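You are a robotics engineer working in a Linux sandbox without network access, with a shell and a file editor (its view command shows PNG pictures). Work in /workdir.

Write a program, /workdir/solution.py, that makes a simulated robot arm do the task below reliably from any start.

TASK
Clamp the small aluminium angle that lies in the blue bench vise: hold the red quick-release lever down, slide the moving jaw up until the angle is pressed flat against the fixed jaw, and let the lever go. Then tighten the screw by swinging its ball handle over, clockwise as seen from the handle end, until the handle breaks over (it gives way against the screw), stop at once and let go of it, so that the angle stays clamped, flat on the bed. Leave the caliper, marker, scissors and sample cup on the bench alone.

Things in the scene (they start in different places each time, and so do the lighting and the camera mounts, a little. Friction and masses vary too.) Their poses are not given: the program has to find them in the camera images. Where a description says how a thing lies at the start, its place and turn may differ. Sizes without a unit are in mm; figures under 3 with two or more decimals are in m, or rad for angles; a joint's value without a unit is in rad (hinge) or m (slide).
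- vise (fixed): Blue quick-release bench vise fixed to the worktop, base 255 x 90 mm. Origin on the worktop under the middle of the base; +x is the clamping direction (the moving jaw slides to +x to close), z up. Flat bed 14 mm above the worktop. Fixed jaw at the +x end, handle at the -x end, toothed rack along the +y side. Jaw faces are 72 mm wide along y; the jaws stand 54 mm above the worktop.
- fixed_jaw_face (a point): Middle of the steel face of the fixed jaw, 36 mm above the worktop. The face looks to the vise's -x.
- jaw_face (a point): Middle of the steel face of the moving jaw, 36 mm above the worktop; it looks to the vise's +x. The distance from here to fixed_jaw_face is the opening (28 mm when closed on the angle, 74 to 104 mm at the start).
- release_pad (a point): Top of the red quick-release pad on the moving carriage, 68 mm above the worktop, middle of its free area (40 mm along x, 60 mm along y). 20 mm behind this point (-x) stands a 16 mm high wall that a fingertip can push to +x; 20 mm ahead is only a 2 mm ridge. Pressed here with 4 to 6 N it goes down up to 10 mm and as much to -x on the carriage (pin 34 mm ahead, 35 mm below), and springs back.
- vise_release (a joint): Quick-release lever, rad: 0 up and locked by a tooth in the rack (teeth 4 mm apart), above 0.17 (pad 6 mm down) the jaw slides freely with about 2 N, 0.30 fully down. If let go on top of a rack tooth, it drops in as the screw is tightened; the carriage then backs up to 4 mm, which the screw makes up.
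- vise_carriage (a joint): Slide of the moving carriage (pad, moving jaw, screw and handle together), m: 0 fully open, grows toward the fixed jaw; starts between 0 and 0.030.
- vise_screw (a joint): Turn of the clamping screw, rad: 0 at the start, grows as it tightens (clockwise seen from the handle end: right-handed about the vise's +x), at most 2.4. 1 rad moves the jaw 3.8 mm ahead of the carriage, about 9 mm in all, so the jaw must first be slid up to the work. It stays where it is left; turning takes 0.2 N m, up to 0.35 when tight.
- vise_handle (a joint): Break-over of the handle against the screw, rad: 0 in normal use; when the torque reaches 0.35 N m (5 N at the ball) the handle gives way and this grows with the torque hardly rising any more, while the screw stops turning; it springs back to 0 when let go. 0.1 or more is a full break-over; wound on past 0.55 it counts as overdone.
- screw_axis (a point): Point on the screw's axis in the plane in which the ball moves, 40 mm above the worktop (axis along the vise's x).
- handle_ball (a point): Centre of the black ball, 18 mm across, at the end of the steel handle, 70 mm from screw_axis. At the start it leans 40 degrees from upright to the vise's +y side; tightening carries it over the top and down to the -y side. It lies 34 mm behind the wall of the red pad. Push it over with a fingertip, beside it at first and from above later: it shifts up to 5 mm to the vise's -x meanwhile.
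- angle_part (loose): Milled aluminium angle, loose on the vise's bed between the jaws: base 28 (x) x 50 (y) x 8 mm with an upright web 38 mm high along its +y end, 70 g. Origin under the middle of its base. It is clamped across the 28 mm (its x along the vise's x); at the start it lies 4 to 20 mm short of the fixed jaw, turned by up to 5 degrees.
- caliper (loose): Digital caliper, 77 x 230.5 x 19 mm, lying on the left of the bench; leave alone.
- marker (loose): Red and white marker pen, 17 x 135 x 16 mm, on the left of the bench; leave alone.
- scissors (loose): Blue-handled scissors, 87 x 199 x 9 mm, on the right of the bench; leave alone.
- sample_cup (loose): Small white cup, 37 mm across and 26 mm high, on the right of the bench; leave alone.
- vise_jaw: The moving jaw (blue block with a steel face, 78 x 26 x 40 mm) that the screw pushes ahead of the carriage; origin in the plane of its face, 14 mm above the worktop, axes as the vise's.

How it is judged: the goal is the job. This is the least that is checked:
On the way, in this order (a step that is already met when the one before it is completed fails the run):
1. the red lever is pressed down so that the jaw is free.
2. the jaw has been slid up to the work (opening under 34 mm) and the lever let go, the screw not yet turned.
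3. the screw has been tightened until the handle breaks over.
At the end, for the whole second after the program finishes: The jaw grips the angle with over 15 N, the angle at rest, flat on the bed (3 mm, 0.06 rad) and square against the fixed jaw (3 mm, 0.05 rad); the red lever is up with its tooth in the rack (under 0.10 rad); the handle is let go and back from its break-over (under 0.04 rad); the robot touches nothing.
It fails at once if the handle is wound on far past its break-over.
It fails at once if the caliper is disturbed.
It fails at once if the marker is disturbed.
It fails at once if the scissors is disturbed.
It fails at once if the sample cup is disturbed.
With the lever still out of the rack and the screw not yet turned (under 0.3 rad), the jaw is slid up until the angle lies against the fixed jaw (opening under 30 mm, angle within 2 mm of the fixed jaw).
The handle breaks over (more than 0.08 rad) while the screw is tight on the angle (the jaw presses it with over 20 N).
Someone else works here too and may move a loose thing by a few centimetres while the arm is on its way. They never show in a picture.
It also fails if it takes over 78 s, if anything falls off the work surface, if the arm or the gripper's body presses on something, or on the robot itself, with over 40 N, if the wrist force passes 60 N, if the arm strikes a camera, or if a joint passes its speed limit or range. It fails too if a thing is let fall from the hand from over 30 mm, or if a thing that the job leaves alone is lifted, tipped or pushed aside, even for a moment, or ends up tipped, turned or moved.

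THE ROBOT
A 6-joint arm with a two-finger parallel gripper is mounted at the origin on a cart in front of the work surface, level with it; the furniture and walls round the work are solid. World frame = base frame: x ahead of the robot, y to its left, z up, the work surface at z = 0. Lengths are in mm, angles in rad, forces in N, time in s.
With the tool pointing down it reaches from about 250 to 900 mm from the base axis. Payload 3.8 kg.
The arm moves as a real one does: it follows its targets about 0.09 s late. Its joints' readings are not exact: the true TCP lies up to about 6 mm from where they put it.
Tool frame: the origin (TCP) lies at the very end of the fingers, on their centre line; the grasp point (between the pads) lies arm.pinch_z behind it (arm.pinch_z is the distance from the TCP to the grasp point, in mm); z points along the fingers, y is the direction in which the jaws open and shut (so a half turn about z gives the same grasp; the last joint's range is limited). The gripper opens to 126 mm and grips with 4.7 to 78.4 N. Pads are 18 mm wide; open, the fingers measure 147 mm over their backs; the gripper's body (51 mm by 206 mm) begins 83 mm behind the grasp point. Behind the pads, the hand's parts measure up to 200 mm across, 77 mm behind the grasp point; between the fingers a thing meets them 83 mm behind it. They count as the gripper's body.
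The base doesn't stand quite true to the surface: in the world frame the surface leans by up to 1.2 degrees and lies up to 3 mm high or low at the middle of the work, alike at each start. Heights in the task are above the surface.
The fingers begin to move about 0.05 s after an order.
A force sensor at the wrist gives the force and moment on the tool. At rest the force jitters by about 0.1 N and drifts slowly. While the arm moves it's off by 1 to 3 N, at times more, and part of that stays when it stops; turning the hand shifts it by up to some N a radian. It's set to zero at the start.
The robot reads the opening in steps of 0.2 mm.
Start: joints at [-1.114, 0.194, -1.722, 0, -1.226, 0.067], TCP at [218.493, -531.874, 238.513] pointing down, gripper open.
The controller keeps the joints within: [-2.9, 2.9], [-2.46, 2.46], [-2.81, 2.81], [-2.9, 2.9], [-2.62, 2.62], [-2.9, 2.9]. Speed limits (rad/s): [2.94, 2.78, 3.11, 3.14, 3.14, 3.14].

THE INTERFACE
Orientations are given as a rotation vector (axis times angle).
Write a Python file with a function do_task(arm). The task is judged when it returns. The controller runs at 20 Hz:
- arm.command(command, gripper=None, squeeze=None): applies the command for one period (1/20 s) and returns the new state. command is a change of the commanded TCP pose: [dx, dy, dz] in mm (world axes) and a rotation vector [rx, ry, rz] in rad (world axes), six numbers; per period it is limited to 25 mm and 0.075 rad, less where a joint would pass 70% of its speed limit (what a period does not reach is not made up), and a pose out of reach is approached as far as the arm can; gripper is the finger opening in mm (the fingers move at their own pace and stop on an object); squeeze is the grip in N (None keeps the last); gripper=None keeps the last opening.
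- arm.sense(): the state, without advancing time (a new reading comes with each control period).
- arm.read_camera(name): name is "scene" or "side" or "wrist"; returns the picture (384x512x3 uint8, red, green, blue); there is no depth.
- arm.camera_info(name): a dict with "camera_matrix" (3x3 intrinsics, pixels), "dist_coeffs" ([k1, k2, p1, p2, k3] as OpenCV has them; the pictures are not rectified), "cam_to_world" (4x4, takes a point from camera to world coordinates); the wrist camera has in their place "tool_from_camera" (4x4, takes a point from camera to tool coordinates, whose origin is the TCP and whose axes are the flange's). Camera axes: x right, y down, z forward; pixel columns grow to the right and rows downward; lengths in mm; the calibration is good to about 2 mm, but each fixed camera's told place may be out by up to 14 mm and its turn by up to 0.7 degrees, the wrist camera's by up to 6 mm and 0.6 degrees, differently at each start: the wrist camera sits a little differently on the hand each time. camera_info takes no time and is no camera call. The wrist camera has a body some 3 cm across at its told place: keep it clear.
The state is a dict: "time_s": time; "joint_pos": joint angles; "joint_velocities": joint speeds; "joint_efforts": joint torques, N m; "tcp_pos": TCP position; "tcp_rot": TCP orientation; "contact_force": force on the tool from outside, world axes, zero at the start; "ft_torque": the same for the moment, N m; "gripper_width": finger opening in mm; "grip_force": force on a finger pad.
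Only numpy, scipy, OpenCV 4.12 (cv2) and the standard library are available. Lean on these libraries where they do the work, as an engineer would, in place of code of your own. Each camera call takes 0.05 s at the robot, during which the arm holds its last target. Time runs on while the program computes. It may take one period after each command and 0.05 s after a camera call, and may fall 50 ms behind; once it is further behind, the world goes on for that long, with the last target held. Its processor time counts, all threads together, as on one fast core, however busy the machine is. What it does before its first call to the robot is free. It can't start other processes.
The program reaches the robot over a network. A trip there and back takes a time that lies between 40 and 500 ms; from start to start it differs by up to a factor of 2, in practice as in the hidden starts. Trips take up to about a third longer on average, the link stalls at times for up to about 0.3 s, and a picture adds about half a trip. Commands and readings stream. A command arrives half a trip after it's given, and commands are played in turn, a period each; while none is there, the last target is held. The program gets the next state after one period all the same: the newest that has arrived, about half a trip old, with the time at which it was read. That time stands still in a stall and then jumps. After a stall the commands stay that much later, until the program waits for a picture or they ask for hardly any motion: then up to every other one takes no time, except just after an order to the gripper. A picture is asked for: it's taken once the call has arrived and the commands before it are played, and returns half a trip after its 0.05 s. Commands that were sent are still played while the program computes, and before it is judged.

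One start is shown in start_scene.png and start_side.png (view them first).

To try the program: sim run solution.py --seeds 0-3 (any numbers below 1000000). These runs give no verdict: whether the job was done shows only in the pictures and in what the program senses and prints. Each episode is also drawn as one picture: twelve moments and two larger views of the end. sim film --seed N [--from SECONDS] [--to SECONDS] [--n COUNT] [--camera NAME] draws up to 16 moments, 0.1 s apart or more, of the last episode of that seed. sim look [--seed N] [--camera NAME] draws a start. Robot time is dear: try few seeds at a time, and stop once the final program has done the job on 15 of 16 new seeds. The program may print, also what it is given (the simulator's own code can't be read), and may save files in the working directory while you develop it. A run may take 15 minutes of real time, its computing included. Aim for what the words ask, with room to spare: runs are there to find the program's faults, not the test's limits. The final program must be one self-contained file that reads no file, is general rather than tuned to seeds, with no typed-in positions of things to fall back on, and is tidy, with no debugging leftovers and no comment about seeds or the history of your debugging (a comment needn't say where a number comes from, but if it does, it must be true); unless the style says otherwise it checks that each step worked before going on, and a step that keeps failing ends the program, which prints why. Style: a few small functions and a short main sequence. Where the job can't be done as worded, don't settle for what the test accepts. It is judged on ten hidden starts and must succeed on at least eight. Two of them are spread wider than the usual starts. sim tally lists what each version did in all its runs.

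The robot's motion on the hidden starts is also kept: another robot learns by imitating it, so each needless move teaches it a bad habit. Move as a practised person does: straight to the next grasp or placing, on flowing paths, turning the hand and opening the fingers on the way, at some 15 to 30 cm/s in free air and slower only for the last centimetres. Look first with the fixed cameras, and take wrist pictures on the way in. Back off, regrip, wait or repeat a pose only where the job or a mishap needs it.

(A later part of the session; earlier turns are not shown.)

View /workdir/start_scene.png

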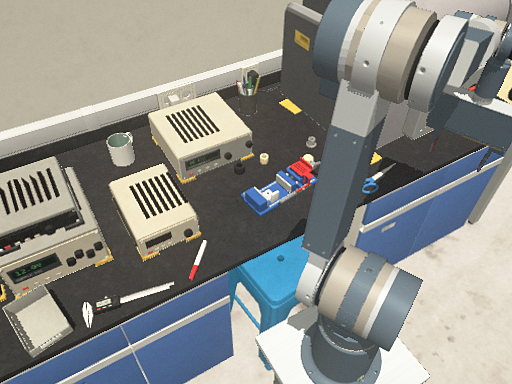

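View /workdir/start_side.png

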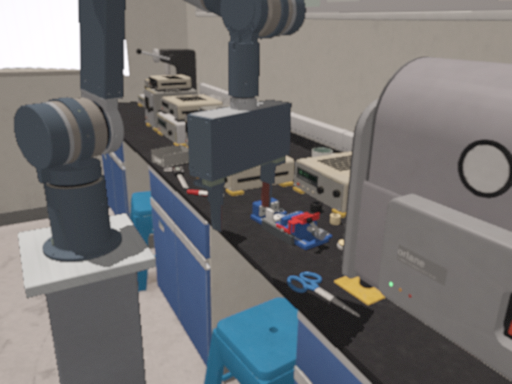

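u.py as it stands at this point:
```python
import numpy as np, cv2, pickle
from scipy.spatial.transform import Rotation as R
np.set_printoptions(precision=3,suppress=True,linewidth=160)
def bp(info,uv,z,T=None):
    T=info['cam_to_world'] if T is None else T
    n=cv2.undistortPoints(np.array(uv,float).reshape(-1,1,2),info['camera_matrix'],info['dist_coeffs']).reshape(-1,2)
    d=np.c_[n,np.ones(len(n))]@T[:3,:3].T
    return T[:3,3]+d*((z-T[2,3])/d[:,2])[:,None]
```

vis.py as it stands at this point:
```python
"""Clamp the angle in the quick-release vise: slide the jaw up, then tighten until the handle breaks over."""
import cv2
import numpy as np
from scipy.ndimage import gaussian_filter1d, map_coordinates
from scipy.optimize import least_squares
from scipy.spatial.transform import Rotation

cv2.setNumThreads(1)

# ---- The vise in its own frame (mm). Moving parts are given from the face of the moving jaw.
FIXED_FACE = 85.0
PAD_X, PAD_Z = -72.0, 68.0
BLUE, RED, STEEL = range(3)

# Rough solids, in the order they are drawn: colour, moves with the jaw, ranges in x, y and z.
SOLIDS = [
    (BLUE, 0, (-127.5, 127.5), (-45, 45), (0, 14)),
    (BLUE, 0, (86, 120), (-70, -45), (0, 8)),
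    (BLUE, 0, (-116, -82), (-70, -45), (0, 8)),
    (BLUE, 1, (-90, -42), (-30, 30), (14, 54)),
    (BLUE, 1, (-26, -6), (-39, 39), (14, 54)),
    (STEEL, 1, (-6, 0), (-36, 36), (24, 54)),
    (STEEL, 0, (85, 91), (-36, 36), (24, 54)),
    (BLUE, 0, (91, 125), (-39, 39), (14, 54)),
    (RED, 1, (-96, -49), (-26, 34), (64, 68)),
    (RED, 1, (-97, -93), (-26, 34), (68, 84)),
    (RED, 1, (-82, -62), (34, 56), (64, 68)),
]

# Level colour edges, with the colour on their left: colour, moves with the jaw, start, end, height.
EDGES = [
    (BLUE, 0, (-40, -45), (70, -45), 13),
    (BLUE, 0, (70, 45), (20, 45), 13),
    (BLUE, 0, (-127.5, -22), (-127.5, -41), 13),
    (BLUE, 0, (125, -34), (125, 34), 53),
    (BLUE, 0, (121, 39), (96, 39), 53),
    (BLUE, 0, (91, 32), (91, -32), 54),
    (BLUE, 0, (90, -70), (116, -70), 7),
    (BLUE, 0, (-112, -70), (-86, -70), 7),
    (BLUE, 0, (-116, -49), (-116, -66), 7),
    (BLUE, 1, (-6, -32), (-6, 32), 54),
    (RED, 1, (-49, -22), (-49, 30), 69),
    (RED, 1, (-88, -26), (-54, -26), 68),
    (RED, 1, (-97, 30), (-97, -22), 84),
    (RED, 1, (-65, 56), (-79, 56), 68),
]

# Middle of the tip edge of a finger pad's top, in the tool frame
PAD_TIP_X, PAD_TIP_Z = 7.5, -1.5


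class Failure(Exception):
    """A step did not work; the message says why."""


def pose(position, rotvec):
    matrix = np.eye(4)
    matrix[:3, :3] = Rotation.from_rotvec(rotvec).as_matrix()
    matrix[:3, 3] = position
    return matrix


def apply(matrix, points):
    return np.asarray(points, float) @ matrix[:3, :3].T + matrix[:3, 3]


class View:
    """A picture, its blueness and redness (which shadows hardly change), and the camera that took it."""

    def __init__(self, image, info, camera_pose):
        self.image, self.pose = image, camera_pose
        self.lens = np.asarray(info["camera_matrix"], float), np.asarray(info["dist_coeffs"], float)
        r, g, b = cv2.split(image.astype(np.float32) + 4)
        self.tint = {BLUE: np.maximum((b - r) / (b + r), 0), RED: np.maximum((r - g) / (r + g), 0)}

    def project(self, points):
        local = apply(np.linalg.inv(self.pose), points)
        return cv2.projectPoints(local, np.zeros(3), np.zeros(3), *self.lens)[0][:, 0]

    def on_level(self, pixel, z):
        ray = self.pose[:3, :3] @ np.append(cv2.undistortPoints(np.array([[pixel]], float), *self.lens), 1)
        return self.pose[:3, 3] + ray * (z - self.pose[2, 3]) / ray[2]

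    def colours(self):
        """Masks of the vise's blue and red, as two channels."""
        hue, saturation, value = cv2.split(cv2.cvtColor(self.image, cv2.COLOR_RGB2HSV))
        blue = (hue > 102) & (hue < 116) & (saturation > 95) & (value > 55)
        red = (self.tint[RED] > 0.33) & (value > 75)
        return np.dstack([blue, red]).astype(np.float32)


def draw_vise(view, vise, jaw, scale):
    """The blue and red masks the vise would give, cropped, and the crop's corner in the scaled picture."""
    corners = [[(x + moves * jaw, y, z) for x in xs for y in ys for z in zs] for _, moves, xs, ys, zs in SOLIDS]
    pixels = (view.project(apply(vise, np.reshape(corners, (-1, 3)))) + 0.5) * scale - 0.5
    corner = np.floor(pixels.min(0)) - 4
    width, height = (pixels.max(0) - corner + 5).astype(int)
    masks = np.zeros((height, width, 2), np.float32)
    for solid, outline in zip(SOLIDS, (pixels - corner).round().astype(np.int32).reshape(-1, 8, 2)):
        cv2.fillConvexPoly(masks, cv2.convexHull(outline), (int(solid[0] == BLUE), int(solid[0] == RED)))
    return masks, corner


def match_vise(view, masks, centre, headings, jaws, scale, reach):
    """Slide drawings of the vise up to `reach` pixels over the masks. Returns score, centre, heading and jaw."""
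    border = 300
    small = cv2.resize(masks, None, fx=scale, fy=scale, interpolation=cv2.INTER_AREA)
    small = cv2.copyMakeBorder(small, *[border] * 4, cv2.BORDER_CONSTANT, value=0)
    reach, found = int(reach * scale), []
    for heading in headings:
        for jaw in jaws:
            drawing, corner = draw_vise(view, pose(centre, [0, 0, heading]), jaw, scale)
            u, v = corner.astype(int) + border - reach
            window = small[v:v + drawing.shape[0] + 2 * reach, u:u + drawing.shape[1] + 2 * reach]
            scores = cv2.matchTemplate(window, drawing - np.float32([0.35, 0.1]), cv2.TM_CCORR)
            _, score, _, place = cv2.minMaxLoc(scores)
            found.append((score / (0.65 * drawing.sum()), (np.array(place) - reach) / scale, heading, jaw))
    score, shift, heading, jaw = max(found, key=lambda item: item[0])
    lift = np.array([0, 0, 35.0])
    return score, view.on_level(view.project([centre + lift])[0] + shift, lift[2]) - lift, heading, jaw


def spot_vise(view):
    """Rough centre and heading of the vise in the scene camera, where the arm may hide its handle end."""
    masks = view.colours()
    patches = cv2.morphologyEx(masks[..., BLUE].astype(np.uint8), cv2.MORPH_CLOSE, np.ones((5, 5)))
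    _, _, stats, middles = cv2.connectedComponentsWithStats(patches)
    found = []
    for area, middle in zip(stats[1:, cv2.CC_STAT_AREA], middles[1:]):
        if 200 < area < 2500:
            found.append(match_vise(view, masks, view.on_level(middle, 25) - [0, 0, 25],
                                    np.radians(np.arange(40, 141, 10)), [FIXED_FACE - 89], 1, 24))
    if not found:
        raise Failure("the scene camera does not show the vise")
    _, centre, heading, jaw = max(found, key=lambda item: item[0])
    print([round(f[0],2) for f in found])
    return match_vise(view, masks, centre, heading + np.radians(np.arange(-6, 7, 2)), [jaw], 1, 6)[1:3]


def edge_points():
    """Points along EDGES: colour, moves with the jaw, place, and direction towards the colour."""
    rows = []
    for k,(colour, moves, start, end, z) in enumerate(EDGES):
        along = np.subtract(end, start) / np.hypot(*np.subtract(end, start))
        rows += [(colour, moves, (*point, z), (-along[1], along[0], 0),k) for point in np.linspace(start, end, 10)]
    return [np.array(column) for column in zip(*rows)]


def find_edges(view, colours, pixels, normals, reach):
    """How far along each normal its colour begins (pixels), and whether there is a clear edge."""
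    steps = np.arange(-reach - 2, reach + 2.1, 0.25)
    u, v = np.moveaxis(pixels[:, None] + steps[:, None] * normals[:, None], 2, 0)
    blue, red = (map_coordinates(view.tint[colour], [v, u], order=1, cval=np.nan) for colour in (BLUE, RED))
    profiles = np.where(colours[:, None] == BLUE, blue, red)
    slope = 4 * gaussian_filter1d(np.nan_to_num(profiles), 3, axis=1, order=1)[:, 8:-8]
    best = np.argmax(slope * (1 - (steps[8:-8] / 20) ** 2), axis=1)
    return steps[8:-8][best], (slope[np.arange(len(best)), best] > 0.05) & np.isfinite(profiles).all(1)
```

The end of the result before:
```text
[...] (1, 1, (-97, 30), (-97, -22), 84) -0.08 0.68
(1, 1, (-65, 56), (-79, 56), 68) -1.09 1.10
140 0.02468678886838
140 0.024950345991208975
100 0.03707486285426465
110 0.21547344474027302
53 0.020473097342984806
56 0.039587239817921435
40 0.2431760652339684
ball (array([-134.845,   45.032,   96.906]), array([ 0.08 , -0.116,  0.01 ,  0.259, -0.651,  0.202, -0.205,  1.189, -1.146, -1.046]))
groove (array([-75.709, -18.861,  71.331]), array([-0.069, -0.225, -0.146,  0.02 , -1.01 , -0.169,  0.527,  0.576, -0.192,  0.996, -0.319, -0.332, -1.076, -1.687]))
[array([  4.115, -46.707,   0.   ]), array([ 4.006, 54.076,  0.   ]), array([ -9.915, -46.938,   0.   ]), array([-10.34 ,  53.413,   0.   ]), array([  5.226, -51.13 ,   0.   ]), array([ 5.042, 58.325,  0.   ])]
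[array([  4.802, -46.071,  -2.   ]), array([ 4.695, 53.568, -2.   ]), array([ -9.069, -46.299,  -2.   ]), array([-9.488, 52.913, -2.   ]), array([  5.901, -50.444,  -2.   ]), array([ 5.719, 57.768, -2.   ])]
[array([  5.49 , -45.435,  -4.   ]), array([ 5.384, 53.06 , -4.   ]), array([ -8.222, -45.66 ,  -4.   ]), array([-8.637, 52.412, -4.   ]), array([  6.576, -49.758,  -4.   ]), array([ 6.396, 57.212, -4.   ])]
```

```bash
cd /workdir; python3 - <<'E'
s=open('vis.py').read()
a=s.index('EDGES = ['); b=s.index('# Middle of the tip')
s=s[:a]+'''EDGES = [
    (BLUE, 0, (-40, -45), (70, -45), 11),
    (BLUE, 0, (70, 45), (20, 45), 13),
    (BLUE, 0, (-127.5, -22), (-127.5, -41), 11.5),
    (BLUE, 0, (125.4, -34), (125.4, 34), 53),
    (BLUE, 0, (121, 39), (96, 39), 53),
    (BLUE, 0, (91.5, 32), (91.5, -32), 54),
    (BLUE, 0, (90, -70.8), (116, -70.8), 7),
    (BLUE, 0, (-112, -70.8), (-86, -70.8), 6),
    (BLUE, 0, (-115.3, -49), (-115.3, -66), 8),
    (BLUE, 1, (-6, -32), (-6, 32), 54),
    (RED, 1, (-48.4, -22), (-48.4, 30), 68.5),
    (RED, 1, (-88, -25.3), (-54, -25.3), 68),
    (RED, 1, (-97, 30), (-97, -22), 84.5),
    (RED, 1, (-65, 57), (-79, 57), 68.5),
]

'''+s[b:]
s=s.replace("PAD_TIP_X, PAD_TIP_Z = 7.5, -1.5","PAD_TIP_X, PAD_TIP_Z = 7.2, -1.5")
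s=s.replace("    print([round(f[0],2) for f in found])\n","")
s=s.replace('''        if 200 < area < 2500:
            found.append(match_vise(view, masks, view.on_level(middle, 25) - [0, 0, 25],
                                    np.radians(np.arange(40, 141, 10)), [FIXED_FACE - 89], 1, 24))
''','''        centre = view.on_level(middle, 25) - [0, 0, 25]
        if 150 < area < 2500 and 300 < np.hypot(*centre[:2]) < 900:
            found.append(match_vise(view, masks, centre, np.radians(np.arange(40, 141, 10)), [FIXED_FACE - 89], 1, 24))
''')
s+='''

def fit_vise(view, vise, jaw, slack):
    """Refine the vise's pose and the jaw's place on the colour edges. `slack` is the pose's doubt (mm, rad)."""
    colours, moves, points, inward, _ = edge_points()

    def pixels(x, offset=0):
        return view.project(apply(vise @ pose(x[:3], x[3:6]), points + offset + np.outer(moves, [x[6], 0, 0])))

    x = np.array([0, 0, 0, 0, 0, 0, jaw], float)
    for reach in (10, 5, 3):
        expected = pixels(x)
        normals = pixels(x, inward) - expected
        normals /= np.linalg.norm(normals, axis=1, keepdims=True)
        shift, clear = find_edges(view, colours, expected, normals, reach)

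        def misses(x):
            return (((pixels(x) - expected) * normals).sum(1) - shift)[clear]

        x = least_squares(lambda x: np.append(misses(x), x[:6] / slack), x, x_scale=np.append(slack, 10),
                          loss="cauchy", f_scale=reach / 4, max_nfev=12).x
    good = np.abs(misses(x)) < 1.2
    print('fit',x.round(3),(good & (moves[clear] == 0)).sum(),(good & (moves[clear] == 1)).sum(),np.median(abs(misses(x))).round(2))
    if min(np.sum(good & (moves[clear] == part)) for part in (0, 1)) < 25:
        return None
    return vise @ pose(x[:3], x[3:6]), x[6]


def measure_vise(view, centre, heading):
    """Pose of the vise and place of its jaw from a wrist picture, given a rough pose."""
    masks = view.colours()
    _, centre, heading, jaw = match_vise(view, masks, centre, heading + np.radians(np.arange(-12, 13, 4)),
                                         FIXED_FACE - np.array([79, 99]), 0.25, 60)
    _, centre, heading, jaw = match_vise(view, masks, centre, heading + np.radians([-2, 0, 2]),
                                         FIXED_FACE - np.arange(65, 112, 6), 0.5, 14)
    return fit_vise(view, pose(centre, [0, 0, heading]), jaw, np.array([15, 15, 8, 0.01, 0.015, 0.08]))


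def calibrate_wrist(image, info, opening):
    """The wrist camera's pose on the tool, shifted so that the open finger pads show where they really are."""
    view = View(image, info, np.array(info["tool_from_camera"], float))
    corners = np.array([[PAD_TIP_X, side * opening / 2, PAD_TIP_Z] for side in (-1, 1)])
    seen = []
    for side, (u, v) in zip((-1, 1), view.project(corners).astype(int)):
        window = np.clip(600 * view.tint[RED][v - 25:v + 50, u - 35:u + 35], 0, 255).astype(np.uint8)
        mask = cv2.threshold(cv2.GaussianBlur(window, (3, 3), 0), 0, 1, cv2.THRESH_OTSU)[1]
        _, labels, stats, _ = cv2.connectedComponentsWithStats(mask)
        rows, columns = np.nonzero(labels == 1 + np.argmax(stats[1:, cv2.CC_STAT_AREA]))
        top = np.sort(rows)[2]
        inner = np.mean([(side * columns[rows == row]).min() for row in range(top + 3, top + 13)]) * side
        seen.append([u - 35 + inner, v - 25 + top - 0.5])
    fit = least_squares(lambda shift: (view.project(corners - shift) - seen).ravel(), np.zeros(3))
    print('calib',fit.x.round(2),fit.fun.round(1))
    if np.linalg.norm(fit.x) > 14:
        raise Failure("the wrist camera does not show the finger pads where they should be")
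    return pose(fit.x, [0, 0, 0]) @ view.pose
'''
open('vis.py','w').write(s)
E
cat > t2.py <<'E'
from u import *
from vis import *
import time
i,D,L=pickle.load(open('d/p1.pkl','rb'))
X=[]
for s in range(24):
    X.append((calibrate_wrist(cv2.imread(f'looks/wrist_{s}.png')[...,::-1].copy(),i,126.08)-i['tool_from_camera'])[:3,3])
print(np.mean(X,0),np.std(X,0))
C=calibrate_wrist(cv2.imread(f'looks/wrist_0.png')[...,::-1].copy(),i,126.08)
for s,im in D[:4]:
  for off in ([0,0,0],[22,-20,.15]):
    t=time.process_time()
    v=View(im,i,pose(s['tcp_pos'],s['tcp_rot'])@C)
    r=measure_vise(v,np.array([548+off[0],-48+off[1],0.]),1.4+off[2])
    if r: print(r[0][:3,3],R.from_matrix(r[0][:3,:3]).as_euler('ZYX',degrees=True),r[1],time.process_time()-t)
E
python3 t2.py
```

```text
calib [ 3.06 -2.43  2.96] [-0.  -1.1 -0.   1.1]
calib [2.09 3.07 1.93] [-0.  -0.5 -0.   0.5]
calib [ 3.79 -2.12  0.09] [ 0.   0.4  0.  -0.4]
calib [-0.58 -0.95  3.62] [-0.  -0.6 -0.   0.6]
calib [-1.58 -0.98 -3.22] [-0.  -0.6 -0.   0.6]
calib [-4.91 -2.54 -1.07] [ 0.   0.4  0.  -0.4]
calib [ 0.39 -2.61  5.38] [-0.  -0.6 -0.   0.6]
calib [0.34 0.49 2.41] [-0.  -0.6 -0.   0.6]
calib [1.25 0.74 2.08] [ 0.   0.9  0.  -0.9]
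calib [-0.59 -3.37  3.64] [-0.  -0.6 -0.   0.6]
calib [ 2.76  2.9  -1.6 ] [-0.  -0.5 -0.   0.5]
calib [ 4.22 -3.22 -1.13] [ 0.   0.4  0.  -0.4]
calib [-2.08 -0.29  5.03] [ 0.   0.4  0.  -0.4]
calib [-0.35 -4.26  3.7 ] [-0.  -0.1 -0.   0.1]
calib [ 2.27 -2.16  2.18] [-0.  -0.1 -0.   0.1]
calib [-0.9   4.51  5.37] [-0. -0. -0.  0.]
calib [ 2.9  -0.22  4.16] [ 0.   0.4  0.  -0.4]
calib [-3.9  -0.36  5.06] [ 0.   0.9  0.  -0.9]
calib [ 3.15 -1.89  4.97] [ 0.   0.4  0.  -0.4]
calib [0.79 2.05 1.06] [ 0.   0.4  0.  -0.4]
calib [-0.27 -1.06  3.47] [-0.  -0.1 -0.   0.1]
calib [-2.14 -1.59  2.77] [-0.  -0.1 -0.   0.1]
calib [ 1.39 -1.9  -0.75] [-0.  -0.6 -0.   0.6]
calib [ 1.27 -1.84  5.86] [ 0.   0.4  0.  -0.4]
[ 0.515 -0.834  2.416] [2.319 2.15  2.494]
calib [ 3.06 -2.43  2.96] [-0.  -1.1 -0.   1.1]
fit [-2.484  0.75  -0.677  0.003 -0.019  0.005 -5.018] 90 50 0.03
[566.171 -45.543  -0.677] [80.514 -1.071  0.175] -5.017647856918143 0.17695723900000004
fit [-2.386 -0.997 -0.665  0.003 -0.019 -0.005 -4.997] 90 50 0.03
[566.167 -45.539  -0.665] [80.509 -1.081  0.172] -4.996930779025894 0.16653037999999998
fit [-3.556 -0.76  -0.97   0.001 -0.022  0.003 -4.786] 90 50 0.07
[565.866 -46.362  -0.97 ] [80.402 -1.244  0.068] -4.786482100285465 0.18304878600000007
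fit [-2.473 -1.075 -0.962  0.001 -0.022 -0.007 -4.784] 90 50 0.04
[565.877 -46.373  -0.962] [80.399 -1.254  0.053] -4.784057198057455 0.17906756000000001
fit [-11.598  -1.418  -1.176   0.003  -0.024   0.004  21.493] 19 50 0.1
fit [ 0.568 -0.836 -0.665  0.003 -0.023 -0.004 -4.669] 50 50 0.03
[564.694 -47.13   -0.665] [80.564 -1.293  0.192] -4.669373350213079 0.18241878999999983
fit [ 0.509 -0.791 -1.705  0.    -0.019  0.007 -4.416] 69 50 0.22
[566.476 -44.604  -1.705] [80.612 -1.064  0.009] -4.415942140814253 0.18816962099999968
fit [ 0.135 -0.688 -1.787  0.    -0.018 -0.003 -4.459] 69 50 0.22
[566.478 -44.603  -1.787] [80.622 -1.038  0.005] -4.459071967201922 0.19059898099999995
```

```bash
cd /workdir; cat > ctl.py <<'E'


# ---- Motion
from scipy.interpolate import CubicSpline
PERIOD = 0.05
BALL_X, AXIS_Z, HANDLE, BALL = -131.0, 40.0, 70.0, 9.0
START_LEAN = np.radians(40)
FINGER_HALF = 8.5


class Hand:
    def __init__(self, arm):
        self.arm, self.state = arm, arm.sense()
        self.target = np.array(self.state["tcp_pos"], float)
        self.turn = Rotation.from_rotvec(self.state["tcp_rot"])
        self.vise = np.eye(4)
        self.zero = np.zeros(3)
        self.camera = None

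    def step(self, target, turn=None, gripper=None):
        turn = self.turn if turn is None else turn
        change = np.append(target - self.target, (turn * self.turn.inv()).as_rotvec())
        self.state = self.arm.command(change, gripper=gripper)
        self.target, self.turn = np.array(target), turn

    def goto(self, p):
        self.step(apply(self.vise, p))

    def aim(self):
        return apply(np.linalg.inv(self.vise), self.target)

    def tip(self):
        return apply(np.linalg.inv(self.vise), self.state["tcp_pos"])

    def force(self):
        return (self.state["contact_force"] - self.zero) @ self.vise[:3, :3]

    def glide(self, waypoints, speed, gripper=None):
        points = np.vstack([self.target, apply(self.vise, waypoints)])
        knots = np.append(0, np.cumsum(np.linalg.norm(np.diff(points, axis=0), axis=1)))
        path = CubicSpline(knots, points, bc_type="natural")
        heading = np.arctan2(self.vise[1, 0], self.vise[0, 0])
        start = self.turn
        swing = (Rotation.from_euler("xz", [np.pi, heading - np.pi / 2]) * start.inv()).as_rotvec()
        seconds = max(knots[-1] / speed, np.linalg.norm(swing) / 0.8, 0.3)
        for t in np.linspace(0, 1, int(seconds / PERIOD) + 2)[1:]:
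            share = t * t * (3 - 2 * t)
            self.step(path(share * knots[-1]), Rotation.from_rotvec(share * swing) * start, gripper)

    def hold(self, n):
        for _ in range(n):
            self.step(self.target)

    def look(self):
        self.hold(3)
        image = self.arm.read_camera("wrist")
        self.state = self.arm.sense()
        self.zero = np.array(self.state["contact_force"])
        return View(image, self.arm.camera_info("wrist"), pose(self.state["tcp_pos"], self.state["tcp_rot"]) @ self.camera)


def push_point(x, turned):
    lean = START_LEAN - turned
    over = -lean - 0.22
    y = HANDLE * np.sin(lean) + BALL * np.cos(max(over, 0)) + FINGER_HALF
    z = AXIS_Z + HANDLE * np.cos(lean) + (BALL * np.sin(over) if over > 0 else 1.15 * BALL * over)
    return np.array([x, y, z])


def do_task(arm):
    hand = Hand(arm)
    hand.camera = calibrate_wrist(arm.read_camera("wrist"), arm.camera_info("wrist"), hand.state["gripper_width"])
    info = arm.camera_info("scene")
    centre, heading = spot_vise(View(arm.read_camera("scene"), info, np.array(info["cam_to_world"])))
    hand.vise = pose(centre, [0, 0, heading])
    hand.glide([(-30, 42, 190)], 220, gripper=0)
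    hand.vise, jaw = measure_vise(hand.look(), centre, heading)
    print('vise',centre,hand.vise[:3,3],Rotation.from_matrix(hand.vise[:3,:3]).as_euler('ZYX',degrees=True),jaw)
    x = jaw + PAD_X - 5
    mark('down',hand)
    hand.glide([(x+5, 8, 110),(x + 4, 4, PAD_Z + 4)], 130)
    hand.hold(6)
    mark('press',hand)
    for d in np.arange(-4, 11.1, 0.5):
        hand.goto((x - 0.9*d, 4, PAD_Z - d))
    hand.hold(10)
    mark('slide',hand)
    p = hand.aim(); travel = FIXED_FACE - 28 - jaw
    hand.glide([p + [travel - 6, 0, 0]], 45)
    mark('creep',hand)
    for k in range(40):
        hand.goto(hand.aim() + [0.4, 0, 0])
        if hand.force()[0] < -10: break
    hand.hold(10)
    mark('release',hand)
    for k in range(16):
        hand.goto(hand.aim() + [0.6, 0, 1])
    jaw = FIXED_FACE - 28
    bx = jaw + BALL_X - 2
    start = push_point(bx, -0.15)
    p = hand.aim()
    hand.glide([p + [0, 15, 22], (p[0]-25,70,100), start+[0,3,3]], 100)
    view = hand.look()
    r = fit_vise(view, hand.vise, jaw, np.array([3, 3, 2, 0.003, 0.003, 0.01]))
    print(r[0][:3,3],FIXED_FACE-r[1])
    bx = r[1] + BALL_X - 2
    hand.glide([push_point(bx,-0.15)],30)
    mark('swing',hand)
    F=[]
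    for a in np.arange(-0.15, 2.0, 0.015):
        hand.goto(push_point(bx, a))
        lean=START_LEAN-a+0.05
        F.append(hand.force()@[0,np.cos(lean),-np.sin(lean)])
        if len(F)>16 and np.median(F[-16:])>4.4: break
    hand.hold(10)
    hand.look()
    mark('back',hand)
    for b in np.arange(a, a-0.5, -0.025):
        hand.goto(push_point(bx, b))
    hand.glide([hand.aim()+[0,10,40]],100)
    hand.look()
E
cat > log.py <<'E'


import pickle as _pk, time as _tm
_LOG=dict(S=[],I=[],M=[])
def mark(n,hand): _LOG['M'].append((n,len(_LOG['S']),hand.vise.copy(),hand.zero.copy(),hand.camera))
class _Arm:
    def __init__(s,a): s.a=a; s.p=np.array(a.sense()['tcp_pos']); s.pinch_z=a.pinch_z
    def sense(s): return s.a.sense()
    def camera_info(s,n): return s.a.camera_info(n)
    def command(s,c,**k):
        st=s.a.command(c,**k); s.p=s.p+np.asarray(c)[:3]; _LOG['S'].append(dict(st,cmd=s.p)); return st
    def read_camera(s,n):
        t=s.a.sense()['time_s']; im=s.a.read_camera(n); _LOG['I'].append((n,im,s.a.camera_info(n),s.a.sense(),len(_LOG['S']),t)); return im
_do=do_task
def do_task(arm):
    np.set_printoptions(precision=2,suppress=True,linewidth=150)
    try: _do(_Arm(arm))
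    finally:
        f='d/r_%d.pkl'%(_tm.time_ns()//1000000%10**9); _pk.dump(_LOG,open(f,'wb')); print('LOG',f)
E
cat > pl.py <<'E'
from u import *
import sys
def plot(series,W=1900,H=260,marks=()):
    im=np.full((H,W,3),255,'u1'); lo=min(np.min(s[1]) for s in series); hi=max(np.max(s[1]) for s in series)+1e-6
    x0=min(s[0].min() for s in series);x1=max(s[0].max() for s in series)
    X=lambda x:50+(x-x0)/(x1-x0)*(W-60); Y=lambda y:H-15-(y-lo)/(hi-lo)*(H-30)
    def tick(r,n):
        st=10**np.floor(np.log10(r/n)); return st*min(k for k in (1,2,5,10) if r/(st*k)<=n)
    st=tick(hi-lo,14)
    for y in np.arange(np.ceil(lo/st)*st,hi,st): cv2.line(im,(50,int(Y(y))),(W,int(Y(y))),(220,)*3); cv2.putText(im,'%.3g'%round(y,5),(2,int(Y(y))+4),0,.4,(0,0,0))
    st=tick(x1-x0,25)
    for x in np.arange(np.ceil(x0/st)*st,x1,st): cv2.line(im,(int(X(x)),0),(int(X(x)),H),(220,)*3); cv2.putText(im,'%.3g'%round(x,5),(int(X(x)),H-3),0,.4,(0,0,0))
    for n,x in marks: cv2.line(im,(int(X(x)),0),(int(X(x)),H),(0,150,255)); cv2.putText(im,n,(int(X(x)),24),0,.45,(0,100,200))
    for k,(x,y,n) in enumerate(series):
        c=[(0,0,220),(0,150,0),(220,0,0),(0,0,0),(200,0,200),(180,180,0)][k%6]
        cv2.polylines(im,[np.c_[X(x),Y(y)].round().astype('i4')],False,c,1,cv2.LINE_AA); cv2.putText(im,n,(60+k*90,12),0,.45,c)
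    return im
def load(f):
    L=pickle.load(open(f,'rb')); S=L['S']; V=L['M'][0][2]; g=lambda k:np.array([s[k] for s in S]); Rm=V[:3,:3]
    i0=L['M'][0][1]
    return L,dict(t=g('time_s'),p=(g('tcp_pos')-V[:3,3])@Rm,c=(g('cmd')-V[:3,3])@Rm,F=(g('contact_force')-L['M'][0][3])@Rm,T=(g('ft_torque')-S[i0]['ft_torque'])@Rm)
if __name__=='__main__':
    L,d=load(sys.argv[1]); i0=L['M'][0][1]; d={k:v[i0:] for k,v in d.items()}; t=d['t']
    mk=[(m[0],t[min(m[1]-i0,len(t)-1)]) for m in L['M']]
    P=lambda a,n:plot([(t,a[:,k],n+'xyz'[k]) for k in range(3)],marks=mk,H=340)
    cv2.imwrite('m.png',np.vstack([P(np.clip(d['p'],-200,125),'p'),P(np.clip(d['c']-d['p'],-10,10),'err'),P(d['F'],'F'),P(d['T'],'T')]))
    r=[im[1][...,::-1] for im in L['I'][2:]]; r+=[r[0]*0]*(-len(r)%2)
    cv2.imwrite('m2.png',cv2.resize(np.vstack([np.hstack(r[k:k+2]) for k in range(0,len(r),2)]),None,fx=1.6,fy=1.6))
E
cat vis.py ctl.py log.py > dev.py; sim run dev.py --seeds 1 | tee out.txt; python3 pl.py $(grep LOG out.txt | awk '{print $2}')
```

View /workdir/m.png

View /workdir/m2.png

```text
seed 1: stopped at 12.71 s: the program stopped with an error, or used up its computing time (12.71 s, 0.05 s of it while the program computed)
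  peaks (forces smoothed over 0.04 s; joint_speed as a share of its limit): {'wrist_N': 26.48, 'joint_speed': 0.24}
  printed:
    Traceback (most recent call last):
      File "/workdir/dev.py", line 350, in do_task
        try: _do(_Arm(arm))
             ~~~^^^^^^^^^^^
      File "/workdir/dev.py", line 317, in do_task
        print(r[0][:3,3],FIXED_FACE-r[1])
              ~^^^
    TypeError: 'NoneType' object is not subscriptable
    calib [2.09 3.06 1.92] [-0.  -0.5 -0.   0.5]
    fit [-0.98  0.56 -1.2  -0.   -0.01  0.02 -9.13] 90 50 0.19
    vise [521.62 -44.35   0.  ] [522.42 -50.74  -1.2 ] [103.37  -0.57  -0.19] -9.133939796695378
    fit [-0.98  1.04 -3.9  -0.   -0.    0.01 56.4 ] 21 16 0.21
    LOG d/r_214845962.pkl
seed 1 drawn, picture: /workdir/pics/film_3_1.png
1 run
```

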